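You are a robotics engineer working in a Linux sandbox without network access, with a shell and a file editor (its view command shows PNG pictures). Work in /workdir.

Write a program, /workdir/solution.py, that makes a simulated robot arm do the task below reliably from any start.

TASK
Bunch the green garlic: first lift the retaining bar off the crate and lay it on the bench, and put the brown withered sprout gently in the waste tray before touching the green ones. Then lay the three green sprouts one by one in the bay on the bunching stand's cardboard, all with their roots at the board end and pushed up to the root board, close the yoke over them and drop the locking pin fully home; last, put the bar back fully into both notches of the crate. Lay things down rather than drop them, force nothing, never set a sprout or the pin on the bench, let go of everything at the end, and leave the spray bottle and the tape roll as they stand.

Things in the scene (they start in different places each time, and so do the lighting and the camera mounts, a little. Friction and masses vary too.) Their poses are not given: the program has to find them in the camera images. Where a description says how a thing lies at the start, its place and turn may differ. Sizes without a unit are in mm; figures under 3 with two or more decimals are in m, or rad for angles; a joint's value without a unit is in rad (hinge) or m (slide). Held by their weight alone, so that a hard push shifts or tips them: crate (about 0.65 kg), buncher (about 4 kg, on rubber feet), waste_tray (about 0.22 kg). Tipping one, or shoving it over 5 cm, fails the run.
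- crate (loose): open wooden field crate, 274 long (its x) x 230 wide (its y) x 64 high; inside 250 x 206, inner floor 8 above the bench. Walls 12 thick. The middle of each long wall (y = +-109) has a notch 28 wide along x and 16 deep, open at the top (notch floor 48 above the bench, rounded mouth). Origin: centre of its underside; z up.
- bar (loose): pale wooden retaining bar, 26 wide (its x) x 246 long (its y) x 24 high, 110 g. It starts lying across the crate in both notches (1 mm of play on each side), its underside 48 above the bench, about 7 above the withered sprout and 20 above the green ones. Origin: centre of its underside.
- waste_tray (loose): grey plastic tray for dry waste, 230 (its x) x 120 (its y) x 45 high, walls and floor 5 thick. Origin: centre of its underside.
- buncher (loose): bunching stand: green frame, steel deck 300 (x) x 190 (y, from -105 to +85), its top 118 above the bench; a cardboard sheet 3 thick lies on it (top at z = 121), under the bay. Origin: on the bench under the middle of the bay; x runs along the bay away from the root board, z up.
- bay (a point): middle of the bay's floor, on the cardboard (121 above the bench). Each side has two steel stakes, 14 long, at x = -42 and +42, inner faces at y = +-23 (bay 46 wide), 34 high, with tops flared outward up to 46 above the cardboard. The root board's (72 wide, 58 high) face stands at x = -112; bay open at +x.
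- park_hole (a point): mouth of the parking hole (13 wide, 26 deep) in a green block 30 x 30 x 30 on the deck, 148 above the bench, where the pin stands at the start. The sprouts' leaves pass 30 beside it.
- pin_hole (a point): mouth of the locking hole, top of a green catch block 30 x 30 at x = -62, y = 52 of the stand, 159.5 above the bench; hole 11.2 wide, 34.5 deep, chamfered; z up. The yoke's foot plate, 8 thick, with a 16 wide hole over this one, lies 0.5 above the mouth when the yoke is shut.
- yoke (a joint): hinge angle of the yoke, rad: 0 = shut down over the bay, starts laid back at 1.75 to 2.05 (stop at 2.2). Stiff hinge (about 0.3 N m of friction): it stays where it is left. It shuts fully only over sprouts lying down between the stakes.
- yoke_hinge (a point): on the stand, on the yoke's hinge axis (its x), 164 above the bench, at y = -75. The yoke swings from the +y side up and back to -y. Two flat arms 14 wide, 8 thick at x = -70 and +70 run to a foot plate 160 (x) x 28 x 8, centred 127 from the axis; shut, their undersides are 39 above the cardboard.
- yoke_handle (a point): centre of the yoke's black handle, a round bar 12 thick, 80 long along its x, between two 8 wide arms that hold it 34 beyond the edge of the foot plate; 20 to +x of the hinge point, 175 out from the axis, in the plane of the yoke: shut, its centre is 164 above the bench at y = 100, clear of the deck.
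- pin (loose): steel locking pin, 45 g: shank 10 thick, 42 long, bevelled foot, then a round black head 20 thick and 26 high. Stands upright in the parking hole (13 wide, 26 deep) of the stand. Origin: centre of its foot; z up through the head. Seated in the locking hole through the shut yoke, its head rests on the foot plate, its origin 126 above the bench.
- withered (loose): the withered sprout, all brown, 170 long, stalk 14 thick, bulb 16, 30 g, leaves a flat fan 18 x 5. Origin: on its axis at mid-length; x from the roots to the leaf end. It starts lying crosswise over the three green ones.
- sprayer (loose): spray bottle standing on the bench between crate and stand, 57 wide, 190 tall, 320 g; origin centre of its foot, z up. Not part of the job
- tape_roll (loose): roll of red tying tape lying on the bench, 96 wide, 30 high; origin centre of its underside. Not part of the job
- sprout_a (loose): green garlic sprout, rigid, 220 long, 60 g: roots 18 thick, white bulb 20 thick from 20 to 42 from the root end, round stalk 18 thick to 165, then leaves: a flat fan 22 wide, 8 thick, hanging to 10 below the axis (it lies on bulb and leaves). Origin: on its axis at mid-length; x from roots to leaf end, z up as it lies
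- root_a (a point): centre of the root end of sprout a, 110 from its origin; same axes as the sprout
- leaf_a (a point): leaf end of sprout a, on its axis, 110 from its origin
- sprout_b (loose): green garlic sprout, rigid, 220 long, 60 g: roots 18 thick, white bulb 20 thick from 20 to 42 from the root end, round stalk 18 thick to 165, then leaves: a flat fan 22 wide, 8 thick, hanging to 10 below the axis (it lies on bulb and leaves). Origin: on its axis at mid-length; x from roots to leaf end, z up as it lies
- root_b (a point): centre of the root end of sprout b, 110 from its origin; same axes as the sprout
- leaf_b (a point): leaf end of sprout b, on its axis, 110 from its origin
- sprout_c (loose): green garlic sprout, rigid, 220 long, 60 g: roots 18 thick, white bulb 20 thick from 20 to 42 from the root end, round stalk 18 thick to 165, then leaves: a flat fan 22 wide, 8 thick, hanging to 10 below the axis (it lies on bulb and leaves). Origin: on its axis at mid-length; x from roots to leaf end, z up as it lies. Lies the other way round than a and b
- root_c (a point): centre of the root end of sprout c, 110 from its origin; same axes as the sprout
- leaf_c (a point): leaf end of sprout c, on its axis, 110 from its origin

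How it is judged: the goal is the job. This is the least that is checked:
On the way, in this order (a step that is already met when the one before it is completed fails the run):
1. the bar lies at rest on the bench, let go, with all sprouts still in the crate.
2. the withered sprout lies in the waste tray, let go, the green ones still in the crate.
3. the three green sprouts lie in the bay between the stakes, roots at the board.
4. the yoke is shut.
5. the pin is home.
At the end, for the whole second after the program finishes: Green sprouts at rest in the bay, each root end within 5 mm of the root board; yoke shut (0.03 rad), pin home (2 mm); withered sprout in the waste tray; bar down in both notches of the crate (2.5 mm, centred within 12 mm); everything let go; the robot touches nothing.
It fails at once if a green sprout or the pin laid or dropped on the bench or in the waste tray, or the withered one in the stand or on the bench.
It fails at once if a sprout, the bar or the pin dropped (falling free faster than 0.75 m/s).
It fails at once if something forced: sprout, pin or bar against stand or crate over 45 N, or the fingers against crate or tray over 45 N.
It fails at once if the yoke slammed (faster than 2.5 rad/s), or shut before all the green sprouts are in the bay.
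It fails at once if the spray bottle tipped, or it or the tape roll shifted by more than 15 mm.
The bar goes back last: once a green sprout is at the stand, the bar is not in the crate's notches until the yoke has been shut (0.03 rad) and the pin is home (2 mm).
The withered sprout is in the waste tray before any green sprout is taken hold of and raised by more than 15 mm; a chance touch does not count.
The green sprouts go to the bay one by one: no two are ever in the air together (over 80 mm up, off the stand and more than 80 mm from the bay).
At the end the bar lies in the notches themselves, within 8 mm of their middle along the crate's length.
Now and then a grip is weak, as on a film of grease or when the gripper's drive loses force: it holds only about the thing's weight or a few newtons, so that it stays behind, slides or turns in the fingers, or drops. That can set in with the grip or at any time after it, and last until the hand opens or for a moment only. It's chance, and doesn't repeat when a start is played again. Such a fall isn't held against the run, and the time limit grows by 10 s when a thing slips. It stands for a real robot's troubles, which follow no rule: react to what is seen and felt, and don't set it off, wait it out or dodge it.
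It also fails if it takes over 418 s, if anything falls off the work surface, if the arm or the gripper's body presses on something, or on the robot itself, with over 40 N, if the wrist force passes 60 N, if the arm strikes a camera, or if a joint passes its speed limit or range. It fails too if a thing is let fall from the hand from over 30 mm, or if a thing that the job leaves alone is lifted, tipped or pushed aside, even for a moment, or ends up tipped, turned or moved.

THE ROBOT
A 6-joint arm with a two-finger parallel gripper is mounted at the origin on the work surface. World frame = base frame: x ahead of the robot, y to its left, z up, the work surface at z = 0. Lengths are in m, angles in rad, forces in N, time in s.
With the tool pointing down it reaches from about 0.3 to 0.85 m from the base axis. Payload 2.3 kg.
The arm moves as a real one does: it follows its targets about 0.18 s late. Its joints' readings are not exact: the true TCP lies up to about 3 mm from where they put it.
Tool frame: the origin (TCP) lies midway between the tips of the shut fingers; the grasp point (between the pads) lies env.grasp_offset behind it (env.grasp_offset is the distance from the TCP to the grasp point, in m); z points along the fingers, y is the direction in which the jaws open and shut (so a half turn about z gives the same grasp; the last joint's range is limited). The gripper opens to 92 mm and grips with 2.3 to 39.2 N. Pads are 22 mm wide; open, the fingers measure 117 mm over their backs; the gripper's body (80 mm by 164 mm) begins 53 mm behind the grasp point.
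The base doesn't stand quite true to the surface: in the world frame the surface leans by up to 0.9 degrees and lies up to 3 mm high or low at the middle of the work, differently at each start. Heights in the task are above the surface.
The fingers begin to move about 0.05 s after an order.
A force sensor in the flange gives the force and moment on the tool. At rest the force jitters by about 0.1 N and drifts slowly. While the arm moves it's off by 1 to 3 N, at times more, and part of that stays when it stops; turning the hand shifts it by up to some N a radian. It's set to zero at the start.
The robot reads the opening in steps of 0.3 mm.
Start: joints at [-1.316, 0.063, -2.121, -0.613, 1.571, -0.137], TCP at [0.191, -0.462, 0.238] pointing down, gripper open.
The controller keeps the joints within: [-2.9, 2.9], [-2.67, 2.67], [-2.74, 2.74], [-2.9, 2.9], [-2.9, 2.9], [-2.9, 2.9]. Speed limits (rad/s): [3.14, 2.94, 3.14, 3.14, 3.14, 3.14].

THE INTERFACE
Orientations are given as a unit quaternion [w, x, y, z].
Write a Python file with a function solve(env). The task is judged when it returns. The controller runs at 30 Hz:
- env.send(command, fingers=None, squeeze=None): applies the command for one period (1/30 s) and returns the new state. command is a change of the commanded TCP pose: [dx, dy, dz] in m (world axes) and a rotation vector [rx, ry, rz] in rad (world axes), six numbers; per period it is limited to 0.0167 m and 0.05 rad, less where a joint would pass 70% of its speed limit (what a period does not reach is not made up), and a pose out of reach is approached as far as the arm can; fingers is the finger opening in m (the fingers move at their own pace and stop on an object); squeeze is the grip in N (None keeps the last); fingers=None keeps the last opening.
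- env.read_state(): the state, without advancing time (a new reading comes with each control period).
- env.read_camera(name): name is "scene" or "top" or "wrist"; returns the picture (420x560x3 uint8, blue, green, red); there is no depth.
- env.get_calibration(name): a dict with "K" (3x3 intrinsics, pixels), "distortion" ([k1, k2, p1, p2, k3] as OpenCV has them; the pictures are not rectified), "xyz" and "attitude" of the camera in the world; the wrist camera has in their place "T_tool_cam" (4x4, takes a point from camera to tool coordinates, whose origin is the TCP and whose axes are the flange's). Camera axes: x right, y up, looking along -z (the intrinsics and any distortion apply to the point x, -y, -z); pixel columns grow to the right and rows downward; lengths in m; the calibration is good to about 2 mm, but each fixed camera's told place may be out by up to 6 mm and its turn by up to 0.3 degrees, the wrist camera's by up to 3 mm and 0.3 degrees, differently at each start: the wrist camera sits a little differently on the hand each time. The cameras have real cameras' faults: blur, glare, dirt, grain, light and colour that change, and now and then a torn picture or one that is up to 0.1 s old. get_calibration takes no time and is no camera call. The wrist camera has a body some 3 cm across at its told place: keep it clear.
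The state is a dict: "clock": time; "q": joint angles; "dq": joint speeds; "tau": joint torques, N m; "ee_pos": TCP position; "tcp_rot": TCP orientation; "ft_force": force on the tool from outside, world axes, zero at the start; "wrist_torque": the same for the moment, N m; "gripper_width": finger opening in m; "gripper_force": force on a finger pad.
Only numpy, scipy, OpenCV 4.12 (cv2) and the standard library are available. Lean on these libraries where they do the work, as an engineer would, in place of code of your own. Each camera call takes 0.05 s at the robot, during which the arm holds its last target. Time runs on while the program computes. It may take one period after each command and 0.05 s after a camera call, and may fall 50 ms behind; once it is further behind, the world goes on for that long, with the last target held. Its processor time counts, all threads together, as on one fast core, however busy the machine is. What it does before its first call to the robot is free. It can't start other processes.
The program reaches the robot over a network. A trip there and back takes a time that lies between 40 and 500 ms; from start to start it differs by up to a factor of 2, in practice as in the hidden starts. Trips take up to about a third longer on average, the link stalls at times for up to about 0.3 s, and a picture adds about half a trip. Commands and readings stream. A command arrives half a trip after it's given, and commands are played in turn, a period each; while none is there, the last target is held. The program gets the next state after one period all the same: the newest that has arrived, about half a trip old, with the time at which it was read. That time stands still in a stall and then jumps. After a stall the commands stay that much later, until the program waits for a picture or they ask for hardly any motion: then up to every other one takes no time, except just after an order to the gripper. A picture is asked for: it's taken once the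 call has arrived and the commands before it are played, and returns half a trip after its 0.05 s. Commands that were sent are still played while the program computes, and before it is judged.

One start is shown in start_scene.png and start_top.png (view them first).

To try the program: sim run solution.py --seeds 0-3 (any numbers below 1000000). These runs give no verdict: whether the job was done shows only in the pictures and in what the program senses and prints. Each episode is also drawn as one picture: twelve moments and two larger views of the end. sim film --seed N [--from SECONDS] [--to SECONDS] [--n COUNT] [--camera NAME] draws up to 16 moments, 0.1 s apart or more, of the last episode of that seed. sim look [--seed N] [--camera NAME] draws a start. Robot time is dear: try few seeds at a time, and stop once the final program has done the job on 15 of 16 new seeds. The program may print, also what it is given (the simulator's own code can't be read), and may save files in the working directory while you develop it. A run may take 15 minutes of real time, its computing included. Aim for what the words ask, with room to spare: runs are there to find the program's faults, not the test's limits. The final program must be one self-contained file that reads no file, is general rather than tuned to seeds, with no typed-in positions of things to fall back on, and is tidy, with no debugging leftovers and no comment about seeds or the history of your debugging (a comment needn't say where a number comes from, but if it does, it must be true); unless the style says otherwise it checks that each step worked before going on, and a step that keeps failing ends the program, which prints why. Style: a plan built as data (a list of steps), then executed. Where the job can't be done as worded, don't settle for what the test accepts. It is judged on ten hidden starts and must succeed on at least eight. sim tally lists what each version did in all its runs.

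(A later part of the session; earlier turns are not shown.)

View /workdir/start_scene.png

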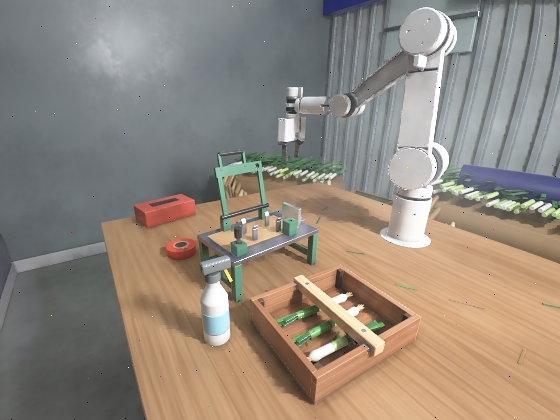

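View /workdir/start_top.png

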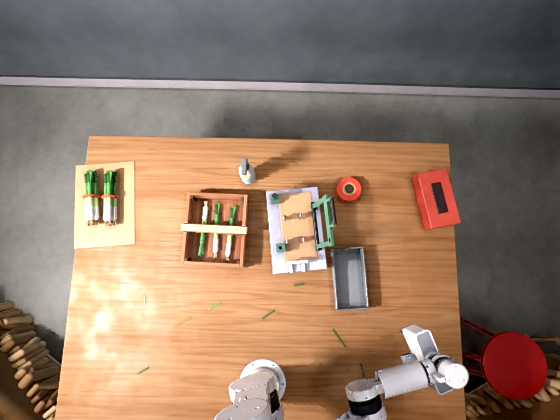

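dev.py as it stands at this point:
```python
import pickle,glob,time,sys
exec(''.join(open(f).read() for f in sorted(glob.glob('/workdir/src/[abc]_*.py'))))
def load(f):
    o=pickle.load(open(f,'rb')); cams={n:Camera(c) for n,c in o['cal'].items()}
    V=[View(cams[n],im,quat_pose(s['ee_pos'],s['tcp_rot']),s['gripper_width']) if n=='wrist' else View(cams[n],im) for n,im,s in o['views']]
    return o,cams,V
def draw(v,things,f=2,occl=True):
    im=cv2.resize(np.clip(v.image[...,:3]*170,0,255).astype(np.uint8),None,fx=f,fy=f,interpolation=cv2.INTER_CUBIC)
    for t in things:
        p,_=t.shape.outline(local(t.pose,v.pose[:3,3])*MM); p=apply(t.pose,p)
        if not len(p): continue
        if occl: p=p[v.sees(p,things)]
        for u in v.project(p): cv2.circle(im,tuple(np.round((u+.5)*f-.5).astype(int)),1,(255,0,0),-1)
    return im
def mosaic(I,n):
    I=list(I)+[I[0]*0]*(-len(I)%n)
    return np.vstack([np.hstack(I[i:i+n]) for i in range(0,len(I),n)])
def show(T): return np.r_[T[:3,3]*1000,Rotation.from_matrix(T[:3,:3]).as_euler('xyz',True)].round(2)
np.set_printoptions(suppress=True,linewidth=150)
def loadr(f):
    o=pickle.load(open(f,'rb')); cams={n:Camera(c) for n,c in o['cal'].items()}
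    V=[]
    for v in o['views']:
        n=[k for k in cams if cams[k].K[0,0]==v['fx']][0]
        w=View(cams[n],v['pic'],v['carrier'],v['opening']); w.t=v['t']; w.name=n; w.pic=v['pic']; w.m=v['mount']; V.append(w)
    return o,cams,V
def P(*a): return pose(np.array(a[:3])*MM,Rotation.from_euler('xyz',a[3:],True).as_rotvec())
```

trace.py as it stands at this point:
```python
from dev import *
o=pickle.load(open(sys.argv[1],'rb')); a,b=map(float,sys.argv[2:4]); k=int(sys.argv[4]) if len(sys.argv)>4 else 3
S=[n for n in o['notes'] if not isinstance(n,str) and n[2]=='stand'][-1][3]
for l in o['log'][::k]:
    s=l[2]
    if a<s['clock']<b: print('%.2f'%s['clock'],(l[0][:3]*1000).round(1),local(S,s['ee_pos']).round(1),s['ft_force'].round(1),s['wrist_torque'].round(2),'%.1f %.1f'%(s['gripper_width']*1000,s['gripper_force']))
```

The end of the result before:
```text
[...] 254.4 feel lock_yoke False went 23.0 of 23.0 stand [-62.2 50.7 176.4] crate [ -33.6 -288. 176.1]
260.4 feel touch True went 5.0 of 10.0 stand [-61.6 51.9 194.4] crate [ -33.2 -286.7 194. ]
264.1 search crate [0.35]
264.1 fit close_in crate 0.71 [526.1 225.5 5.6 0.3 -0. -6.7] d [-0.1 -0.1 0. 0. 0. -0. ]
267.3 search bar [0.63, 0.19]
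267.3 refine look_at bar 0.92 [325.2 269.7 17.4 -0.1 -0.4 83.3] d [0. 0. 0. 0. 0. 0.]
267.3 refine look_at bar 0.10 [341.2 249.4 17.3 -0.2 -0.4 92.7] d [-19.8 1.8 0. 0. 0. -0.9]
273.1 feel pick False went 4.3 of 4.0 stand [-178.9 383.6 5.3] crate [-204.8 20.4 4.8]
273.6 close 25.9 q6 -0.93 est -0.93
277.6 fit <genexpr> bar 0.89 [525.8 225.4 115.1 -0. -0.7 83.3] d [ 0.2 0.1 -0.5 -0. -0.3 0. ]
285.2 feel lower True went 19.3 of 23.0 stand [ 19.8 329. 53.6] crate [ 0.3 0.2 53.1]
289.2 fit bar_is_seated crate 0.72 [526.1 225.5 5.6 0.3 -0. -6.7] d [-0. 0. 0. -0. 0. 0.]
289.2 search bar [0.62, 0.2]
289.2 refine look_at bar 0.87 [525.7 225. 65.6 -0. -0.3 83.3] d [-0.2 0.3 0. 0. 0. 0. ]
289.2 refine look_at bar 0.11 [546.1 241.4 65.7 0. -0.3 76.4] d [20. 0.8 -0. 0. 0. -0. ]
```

View /workdir/pics/film_9_0.png

```bash
cd /workdir; cat > views.py <<'E'
from dev import *
o,cams,V=loadr(sys.argv[1]); SH=dict(stand=STAND,yoke=YOKE,lock=LOCK,pin=PIN,crate=CRATE,bcrate=BARRED_CRATE,tray=TRAY,bar=BAR.shape,wit=WITHERED.shape,green=GREEN.shape)
I=[]
for t in map(float,sys.argv[2:]):
    v=min(V,key=lambda v:abs(v.t-t)); v.camera.mount=v.m
    N=[n for n in o['notes'] if not isinstance(n,str) and abs(n[0]-v.t)<.05]
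    th=[Thing(SH[k],max((n for n in N if n[2]==k),key=lambda n:n[4])[3]) for k in {n[2] for n in N}]
    im=draw(v,th,2)[:700]; cv2.putText(im,'%.1f'%v.t,(10,30),0,1,(0,255,255),2); I.append(im)
cv2.imwrite('d/w.png',mosaic(I,2))
E
python3 views.py d/r_6180_1.pkl 171.4 207.1 230.4 233.5 242.9 89.7; python3 trace.py d/r_6180_1.pkl 133.3 134.7 2;python3 trace.py d/r_6180_1.pkl 111 121 6; python3 trace.py d/r_6180_1.pkl 236 256 10; python3 - <<'E'
import pickle,numpy as np
o=pickle.load(open('/workdir/d/r_6180_1.pkl','rb'))
t=np.array([l[2]['clock'] for l in o['log']]);F=np.array([l[2]['ft_force'] for l in o['log']])
from scipy.ndimage import median_filter
d=np.linalg.norm(F-median_filter(F,(150,1)),axis=1)
for s in range(0,290,2):
    m=(t>=s)&(t<s+2)
    if m.any() and d[m].max()>7: print(s,d[m].max().round(1),end='; ')
E
```

View /workdir/d/w.png

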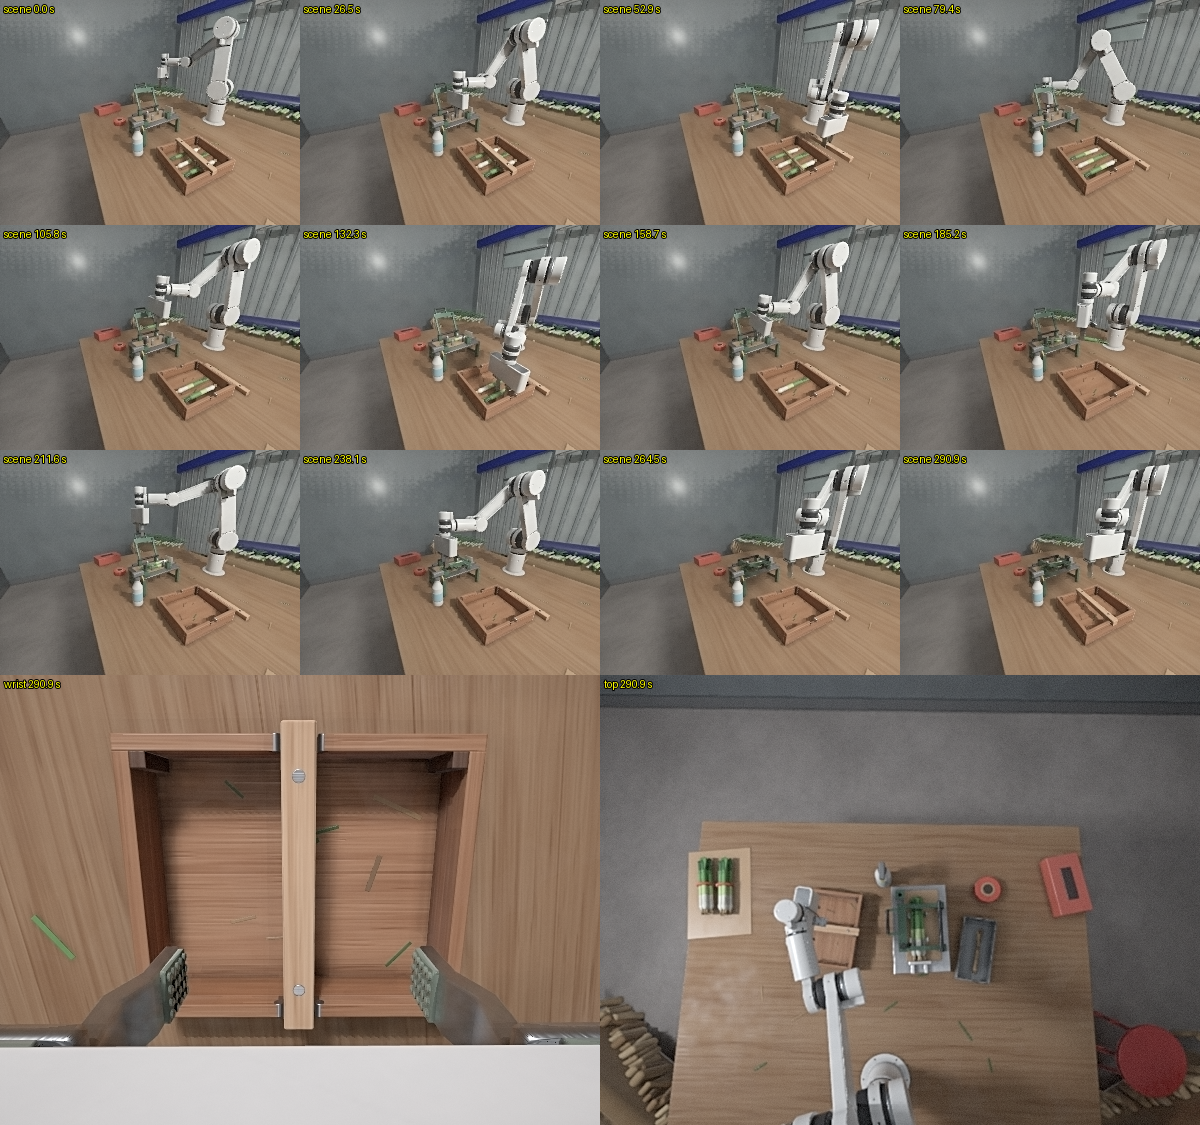

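```text
133.36 [0. 0. 0.] [ 22.5 380.7  15.4] [-6.9 -2.3  0.1] [-0.06  0.23  0.06] 32.0 0.0
133.43 [0. 0. 0.] [ 22.5 380.8  15.4] [-7.1 -2.1  0.2] [-0.05  0.24  0.07] 32.0 0.0
133.49 [0. 0. 0.] [ 22.5 380.8  15.4] [-7.1 -2.1  0.1] [-0.07  0.24  0.07] 30.6 0.0
133.56 [0. 0. 0.] [ 22.5 380.8  15.4] [-7.2 -2.4  0.2] [-0.06  0.23  0.06] 23.9 0.0
133.62 [0. 0. 0.] [ 22.5 380.8  15.4] [-7.6 -2.  -0.1] [-0.03  0.25  0.05] 17.5 22.0
133.69 [0. 0. 0.] [ 22.5 380.8  15.4] [-7.2 -2.3  0.2] [-0.05  0.24  0.07] 17.5 22.0
133.76 [0. 0. 0.] [ 22.5 380.8  15.4] [-7.3 -2.4  0.3] [-0.06  0.24  0.06] 17.5 22.0
133.82 [0.  0.  0.1] [ 22.5 380.8  15.4] [-7.3 -2.4  0.2] [-0.08  0.26  0.05] 17.5 12.3
133.88 [0.  0.  0.3] [ 22.5 380.8  15.4] [-7.4 -2.5  0.4] [-0.06  0.25  0.05] 17.8 3.1
133.96 [0.  0.  0.9] [ 22.5 380.8  15.4] [-7.1 -2.5  0.3] [-0.06  0.24  0.06] 17.8 2.6
134.02 [0.  0.  1.6] [ 22.5 380.8  15.4] [-7.3 -2.2  0. ] [-0.06  0.25  0.04] 17.8 2.6
134.10 [0.  0.  2.3] [ 22.5 380.8  15.4] [-7.1 -2.2  0. ] [-0.06  0.25  0.05] 17.8 2.6
134.16 [0.  0.  2.8] [ 22.5 380.8  15.4] [-7.2 -2.2 -0.1] [-0.05  0.24  0.05] 17.8 2.6
134.23 [0.  0.  3.1] [ 22.6 380.8  15.7] [-6.6 -2.8 -0.1] [-0.06  0.22  0.05] 17.8 2.6
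134.29 [0.  0.  3.1] [ 22.6 380.8  16.7] [-6.6 -1.5 -0.4] [-0.05  0.22  0.05] 17.8 2.6
134.37 [0.  0.  3.1] [ 22.7 380.8  19.6] [-7.6 -3.2 -1.4] [-0.09  0.26  0.05] 17.8 2.6
134.43 [0.  0.  2.8] [ 22.9 380.9  23.5] [-8.9 -3.5  1.4] [-0.24  0.28  0.05] 14.7 2.8
134.50 [0.  0.  2.3] [ 23.1 381.   29.7] [-7.2 -1.6 -0.8] [-0.07  0.2   0.05] 3.9 0.0
134.57 [0. 0. 0.] [ 22.9 381.   35.6] [-6.6 -1.9 -0.6] [-0.05  0.24  0.06] 0.8 0.0
134.62 [0. 0. 0.] [ 22.9 381.   41.1] [-6.3 -2.4 -1.6] [-0.07  0.25  0.07] 0.6 0.0
134.69 [0. 0. 0.] [ 23.  381.1  47.2] [-6.5 -2.  -0.5] [-0.07  0.23  0.05] 0.6 0.0
111.15 [ 0.   0.  -0.2] [ -1.9 -13.2 132.2] [-7.8 -2.7 -0.9] [-0.    0.25  0.03] 17.8 9.3
111.35 [ 0.   0.  -0.2] [ -2.1 -13.1 130.9] [-7.3 -2.9 -1.1] [-0.01  0.26  0.03] 17.8 9.3
111.54 [0. 0. 0.] [ -2.  -13.2 130.5] [-7.6 -3.1 -1.3] [-0.03  0.26  0.02] 17.8 9.3
111.74 [ 0.   0.  -0.2] [ -2.  -13.2 129.3] [-8.2 -3.8 -1.5] [-0.03  0.27  0.03] 17.8 9.3
111.94 [0. 0. 0.] [ -1.8 -13.3 129. ] [-8.5 -3.  -0.5] [-0.03  0.35  0.04] 17.8 9.3
112.14 [ 0.   0.  -0.2] [ -1.9 -13.3 128. ] [-7.2 -3.4  0.5] [-0.08  0.23  0.03] 17.8 9.3
112.33 [0. 0. 0.] [ -2.  -13.2 127.4] [-7.7 -2.8  0.7] [-0.09  0.28  0.03] 17.8 9.3
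112.54 [ 0.   0.  -0.2] [ -2.  -13.2 126.4] [-6.7 -3.6  0.2] [-0.09  0.22  0.02] 17.8 9.3
112.74 [ 0.   0.  -0.2] [ -2.1 -13.2 125.6] [-7.8 -3.7 -0.1] [-0.11  0.27  0.03] 17.8 9.3
112.95 [0. 0. 0.] [ -1.8 -13.3 124.9] [-7.9 -2.8  3. ] [-0.06  0.33  0.02] 17.8 10.1
113.15 [0. 0. 0.] [ -1.4 -13.4 124.9] [-7.9 -3.1  5.8] [-0.08  0.36  0.02] 17.8 9.4
113.34 [0. 0. 0.] [ -1.3 -13.5 124.9] [-7.7 -3.3  4.1] [-0.1   0.26  0.02] 17.8 8.7
113.55 [0. 0. 0.] [ -1.7 -13.3 124.9] [-7.3 -3.3  3.9] [-0.09  0.21  0.04] 17.8 9.2
113.74 [0.  0.  0.2] [ -1.9 -13.3 124.9] [-7.2 -3.4  3.7] [-0.09  0.2   0.02] 17.8 9.2
113.94 [0. 0. 0.] [ -2.1 -13.2 124.9] [-7.2 -3.8  2.9] [-0.08  0.2   0.02] 17.8 9.1
114.14 [0. 0. 0.] [ -2.6 -13.  125.1] [-7.6 -3.2 -0.8] [-0.01  0.25  0.03] 17.8 9.1
114.34 [0. 0. 0.] [ -2.5 -13.  125.3] [-7.5 -3.6 -0.7] [-0.02  0.26  0.02] 17.8 9.3
114.55 [0. 0. 0.] [ -2.5 -13.  125.4] [-7.4 -3.4 -0.8] [-0.02  0.26  0.02] 17.8 9.3
114.74 [0. 0. 0.] [ -2.5 -13.  125.5] [-7.5 -3.5 -0.7] [-0.02  0.26  0.03] 17.8 9.3
114.94 [0. 0. 0.] [ -2.5 -13.  125.5] [-7.3 -3.1 -0.7] [-0.02  0.24  0.03] 17.8 9.3
115.15 [0. 0. 0.] [ -2.4 -13.  125.6] [-7.7 -2.8 -1.1] [-0.01  0.27  0.03] 17.8 9.3
115.35 [-0.2 -0.  -0. ] [ -2.2 -13.1 125.7] [-7.4 -3.2 -1.2] [-0.01  0.27  0.04] 17.8 9.3
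115.54 [0. 0. 0.] [ -2.  -13.2 125.9] [-7.6 -3.2 -1.1] [-0.02  0.28  0.04] 17.8 9.3
115.74 [0. 0. 0.] [ -2.2 -13.6 126.7] [-7.1 -3.8 -0.9] [-0.02  0.23  0.04] 17.8 9.3
115.94 [-0.2 -0.  -0. ] [ -3.4 -13.3 126.1] [-7.5 -3.2 -1.6] [-0.02  0.26  0.02] 17.8 9.3
116.14 [0. 0. 0.] [ -3.8 -13.2 126. ] [-7.2 -3.9 -1.2] [-0.03  0.24  0.02] 17.8 9.3
116.16 [0. 0. 0.] [ -3.9 -13.2 126. ] [-7.7 -3.7 -1.3] [-0.04  0.26  0.03] 17.8 9.3
116.54 [-0.2 -0.  -0. ] [ -5.2 -13.2 125.9] [-7.7 -3.9 -1.4] [-0.04  0.27  0.04] 17.8 9.3
116.73 [-0.2 -0.  -0. ] [ -5.6 -13.2 125.9] [-7.9 -3.7 -1.6] [-0.03  0.28  0.04] 17.8 9.3
116.94 [-0.2 -0.  -0. ] [ -6.5 -13.2 125.9] [-7.8 -3.1 -0.8] [-0.03  0.27  0.02] 17.8 9.3
117.14 [-0.2 -0.  -0. ] [ -7.2 -13.2 125.9] [-7.9 -3.1 -1.1] [-0.03  0.27  0.03] 17.8 9.3
117.34 [-0.2 -0.  -0. ] [ -8.1 -13.2 125.9] [-7.6 -3.3 -1.2] [-0.02  0.25  0.02] 17.8 9.3
117.54 [-0.2 -0.  -0. ] [ -8.9 -13.2 125.9] [-7.2 -3.6 -1.5] [-0.03  0.25  0.03] 17.8 9.3
117.74 [-0.2 -0.  -0. ] [ -9.9 -13.2 125.9] [-7.3 -3.6 -1. ] [-0.03  0.25  0.03] 17.8 9.3
117.94 [-0.2 -0.  -0. ] [-10.4 -13.2 126. ] [-6.3 -3.1 -0.7] [0.01 0.14 0.04] 17.8 9.3
118.14 [-0.2 -0.  -0. ] [-11.4 -13.2 126. ] [-6.3 -2.7  0.1] [0.02 0.11 0.03] 17.8 9.3
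118.34 [-0.2 -0.  -0. ] [-12.1 -13.3 126. ] [-6.4 -2.6 -0.9] [0.02 0.12 0.04] 17.8 9.3
118.54 [0. 0. 0.] [-13.  -13.3 126. ] [-6.3 -2.8 -0.7] [-0.02  0.13  0.05] 17.8 9.3
118.74 [0. 0. 0.] [-13.8 -13.2 125.9] [-6.  -3.  -0.9] [-0.03  0.09  0.03] 17.8 9.3
118.94 [0. 0. 0.] [-14.7 -13.2 125.9] [-6.7 -3.3 -0.6] [-0.05  0.13  0.04] 17.8 9.3
119.14 [0. 0. 0.] [-15.  -13.2 125.9] [-6.8 -3.1 -0.7] [-0.02  0.12  0.03] 17.8 9.3
119.34 [0. 0. 0.] [-15.  -13.2 125.9] [-6.6 -3.3 -0.5] [-0.03  0.12  0.04] 17.8 9.3
119.53 [0. 0. 0.] [-14.9 -13.2 126. ] [-7.4 -2.9 -0.5] [-0.03  0.27  0.04] 18.6 0.0
119.74 [0. 0. 0.] [-14.9 -13.2 125.3] [-7.5 -3.8  0.2] [-0.08  0.23  0.03] 21.7 0.3
119.94 [0.  0.  0.4] [-14.9 -13.3 125.3] [-8.7 -4.1  1.4] [-0.09  0.46  0.02] 21.7 1.1
120.15 [0.  0.  2.4] [-14.9 -13.3 125.2] [-9.5 -3.9  2.6] [-0.04  0.66  0.01] 21.7 1.7
120.34 [0.  0.  3.3] [-15.3 -13.  125.9] [-7.8 -3.1 -1.4] [-0.03  0.27  0.03] 21.7 0.0
120.53 [0.  0.  2.1] [-15.  -13.1 137.9] [-8.5 -3.2 -0.9] [-0.03  0.26  0.04] 21.7 0.0
120.74 [0.  0.  0.2] [-14.  -13.3 159.2] [-6.9 -3.3 -1.7] [-0.03  0.26  0.03] 21.7 0.0
120.95 [-0.   0.1  0.9] [-13.8 -13.3 173.4] [-8.1 -3.1 -0.8] [-0.05  0.29  0.04] 21.7 0.0
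236.24 [ 0.  0. -0.] [115.2  54.8 177.7] [-6.8 -2.4  0.4] [-0.1   0.25  0.07] 35.9 0.0
236.57 [0. 0. 0.] [115.4  54.8 173.2] [-8.1 -2.6  0.4] [-0.08  0.27  0.08] 35.9 0.0
236.91 [0. 0. 0.] [115.3  54.8 172.9] [-8.4 -2.7  0.4] [-0.09  0.28  0.08] 35.9 0.0
237.25 [0. 0. 0.] [115.3  54.8 172.8] [-8.  -2.6  0.4] [-0.09  0.26  0.08] 18.3 25.0
237.57 [0.  0.  0.4] [115.3  54.8 172.8] [-7.9 -2.6  0.1] [-0.08  0.25  0.07] 18.3 25.0
237.91 [0.  0.  1.6] [115.1  54.8 172.8] [-7.8 -2.7  0.5] [-0.08  0.24  0.08] 18.3 25.0
238.25 [0.  0.  1.4] [115.4  54.8 186.1] [-7.8 -2.6 -0.7] [-0.09  0.26  0.07] 18.3 25.0
238.57 [0. 0. 0.] [115.4  54.9 201. ] [-7.5 -2.8 -0.5] [-0.1   0.25  0.08] 18.3 25.0
238.90 [0.  0.  2.7] [115.3  55.  207.4] [-8.1 -2.9 -1.3] [-0.09  0.27  0.07] 18.3 25.0
239.23 [0.  0.  0.1] [114.9  54.9 216.1] [-5.9 -2.9 -1.4] [-0.09  0.24  0.05] 18.3 25.0
239.57 [-2.5 -0.2 -0. ] [115.7  54.8 235. ] [-8.1 -3.4 -0.6] [-0.12  0.27  0.06] 18.3 25.0
239.91 [-4.  -0.3 -0.1] [107.3  54.9 234.1] [-6.1 -2.5 -0.7] [-0.09  0.2   0.07] 18.3 25.0
240.23 [-4.  -0.3 -0.1] [ 72.3  54.5 234.3] [-8.7 -1.5 -0.8] [-0.06  0.25  0.06] 18.3 25.0
240.57 [-4.  -0.3 -0.1] [ 32.5  53.9 233.8] [-7.2 -3.6 -0.2] [-0.09  0.26  0.07] 18.3 25.0
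240.92 [-4.  -0.3 -0.1] [ -9.4  53.3 233.3] [-7.6 -3.5 -1.1] [-0.11  0.24  0.06] 18.3 25.0
241.22 [-1.5 -0.1 -0. ] [-45.3  52.8 232.8] [-7.8 -2.  -1.1] [-0.08  0.22  0.07] 18.3 25.0
241.57 [0. 0. 0.] [-74.5  52.2 233.4] [-8.2 -2.8 -1. ] [-0.09  0.28  0.06] 18.3 25.0
241.92 [0. 0. 0.] [-83.5  52.1 232.4] [-7.5 -3.4 -0.4] [-0.11  0.26  0.07] 18.3 25.0
242.86 [0. 0. 0.] [-84.   52.  232.2] [-7.7 -3.  -0.5] [-0.1   0.26  0.07] 18.3 25.0
243.18 [ 1.4  0.  -0.4] [-84.   52.  232.2] [-7.8 -3.3 -0.7] [-0.09  0.27  0.06] 18.3 25.0
243.53 [ 0.8  0.  -0.2] [-79.2  51.2 230.2] [-7.6 -1.6 -0.3] [-0.07  0.27  0.07] 18.3 25.0
243.85 [ 0.   0.  -0.1] [-64.9  51.  226.2] [-8.5 -2.8 -1. ] [-0.08  0.29  0.08] 18.3 25.0
244.19 [ 0.   0.  -0.9] [-62.1  50.9 226.6] [-8.  -2.7 -1. ] [-0.09  0.29  0.07] 18.3 25.0
244.53 [ 0.   0.  -0.3] [-61.7  50.8 221. ] [-7.4 -3.2  0.4] [-0.1   0.27  0.07] 18.3 25.0
244.81 [0. 0. 0.] [-62.2  50.9 214.3] [-7.9 -3.2 -0.1] [-0.08  0.27  0.07] 18.3 25.0
245.20 [ 0.   0.  -0.2] [-62.   50.9 213.6] [-7.8 -3.6 -0.1] [-0.1   0.26  0.07] 18.3 25.0
245.53 [ 0.   0.  -0.2] [-62.   50.9 212.8] [-7.8 -3.9 -0.8] [-0.14  0.29  0.05] 18.3 25.0
245.85 [0. 0. 0.] [-62.   50.9 211.4] [-8.  -4.1 -0.4] [-0.12  0.27  0.07] 18.3 25.0
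246.20 [ 0.   0.  -0.2] [-62.1  50.9 209.8] [-8.1 -3.  -0.5] [-0.1   0.28  0.05] 18.3 25.0
246.52 [ 0.   0.  -0.2] [-62.1  50.9 208.5] [-7.5 -3.2 -0.2] [-0.11  0.25  0.08] 18.3 25.0
246.87 [ 0.   0.  -0.2] [-62.   50.9 207.2] [-7.9 -2.5 -0.4] [-0.08  0.28  0.07] 18.3 25.0
247.19 [ 0.   0.  -0.2] [-62.   50.8 206.1] [-8.3 -2.3 -0.2] [-0.07  0.28  0.08] 18.3 25.0
247.52 [0. 0. 0.] [-62.1  50.9 204.5] [-7.9 -3.4 -0.3] [-0.1   0.28  0.07] 18.3 25.0
247.86 [ 0.   0.  -0.2] [-62.2  50.9 202.9] [-7.5 -3.6  0.1] [-0.12  0.28  0.07] 18.3 25.0
248.19 [0. 0. 0.] [-62.1  50.9 201.6] [-8.1 -2.8 -0.3] [-0.08  0.28  0.07] 18.3 25.0
248.53 [ 0.   0.  -0.2] [-62.1  50.8 201.3] [-8. -3. -1.] [-0.09  0.28  0.07] 18.3 25.0
248.85 [ 0.   0.  -0.2] [-62.   50.8 200.8] [-8.  -3.1 -0.9] [-0.09  0.28  0.07] 18.3 25.0
249.20 [0. 0. 0.] [-62.   50.8 199.5] [-7.3 -2.6 -0.7] [-0.07  0.25  0.05] 18.3 25.0
249.53 [ 0.   0.  -0.2] [-62.2  50.9 197.8] [-7.2 -2.7 -0.5] [-0.08  0.26  0.08] 18.3 25.0
249.86 [ 0.   0.  -0.2] [-62.1  50.8 196.4] [-7.6 -3.5  0.1] [-0.09  0.25  0.06] 18.3 25.0
250.18 [ 0.   0.  -0.2] [-62.   50.8 195.4] [-7.2 -3.  -0.4] [-0.09  0.25  0.05] 18.3 25.0
250.53 [0. 0. 0.] [-62.   50.8 194.1] [-7.1 -2.4 -0.2] [-0.07  0.24  0.04] 18.3 25.0
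250.86 [ 0.   0.  -0.2] [-62.2  50.8 192.4] [-7.2 -2.6  0.1] [-0.08  0.24  0.05] 18.3 25.0
251.19 [ 0.   0.  -0.2] [-62.2  50.8 190.8] [-7.8 -2.9  0.3] [-0.09  0.26  0.06] 18.3 25.0
251.53 [ 0.   0.  -0.2] [-62.1  50.8 189.6] [-7.7 -3.2  0.3] [-0.09  0.27  0.06] 18.3 25.0
251.86 [0. 0. 0.] [-62.   50.7 188.5] [-7.1 -3.3 -0.4] [-0.09  0.24  0.06] 18.3 25.0
252.19 [0. 0. 0.] [-62.1  50.8 187. ] [-7.2 -3.2 -1. ] [-0.12  0.26  0.07] 18.3 25.0
252.53 [ 0.   0.  -0.2] [-62.2  50.8 185.3] [-8.4 -2.6 -0.7] [-0.09  0.28  0.08] 18.3 25.0
252.87 [ 0.   0.  -0.2] [-62.1  50.8 184. ] [-7.7 -2.8 -1.1] [-0.08  0.28  0.06] 18.3 25.0
253.19 [ 0.   0.  -0.2] [-62.   50.7 182.9] [-7.9 -2.9 -0.4] [-0.1   0.27  0.07] 18.3 25.0
253.53 [0. 0. 0.] [-62.1  50.7 181.5] [-7.7 -3.1  0.1] [-0.1   0.27  0.07] 18.3 25.0
253.87 [ 0.   0.  -0.2] [-62.2  50.8 179.8] [-8.  -3.4 -0. ] [-0.11  0.28  0.08] 18.3 25.0
254.19 [0. 0. 0.] [-62.2  50.8 178.4] [-8.1 -2.9 -0.4] [-0.08  0.31  0.06] 18.3 25.0
254.52 [0. 0. 0.] [-62.1  50.7 178.3] [-8.2 -3.2 -0.6] [-0.09  0.28  0.07] 18.3 25.0
254.86 [0. 0. 0.] [-62.1  50.7 178.3] [-8.5 -3.2 -0.5] [-0.11  0.28  0.07] 30.3 0.0
255.19 [0.  0.  1.3] [-62.1  50.7 178.3] [-8.2 -3.2 -0.2] [-0.1   0.27  0.06] 30.3 0.0
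255.53 [0.  0.  3.3] [-63.5  51.2 180.1] [-8.  -3.4 -0.5] [-0.11  0.28  0.06] 30.3 0.0
255.87 [0.  0.  0.4] [-61.8  50.8 209.4] [-7.9 -2.8 -0.1] [-0.08  0.27  0.07] 30.3 0.0
26 25.7; 28 24.4; 42 12.7; 56 18.9; 82 10.8; 112 7.0; 162 7.8; 166 10.7; 168 7.3; 192 8.4; 198 8.1; 226 16.0; 260 9.4; 284 13.4;
```

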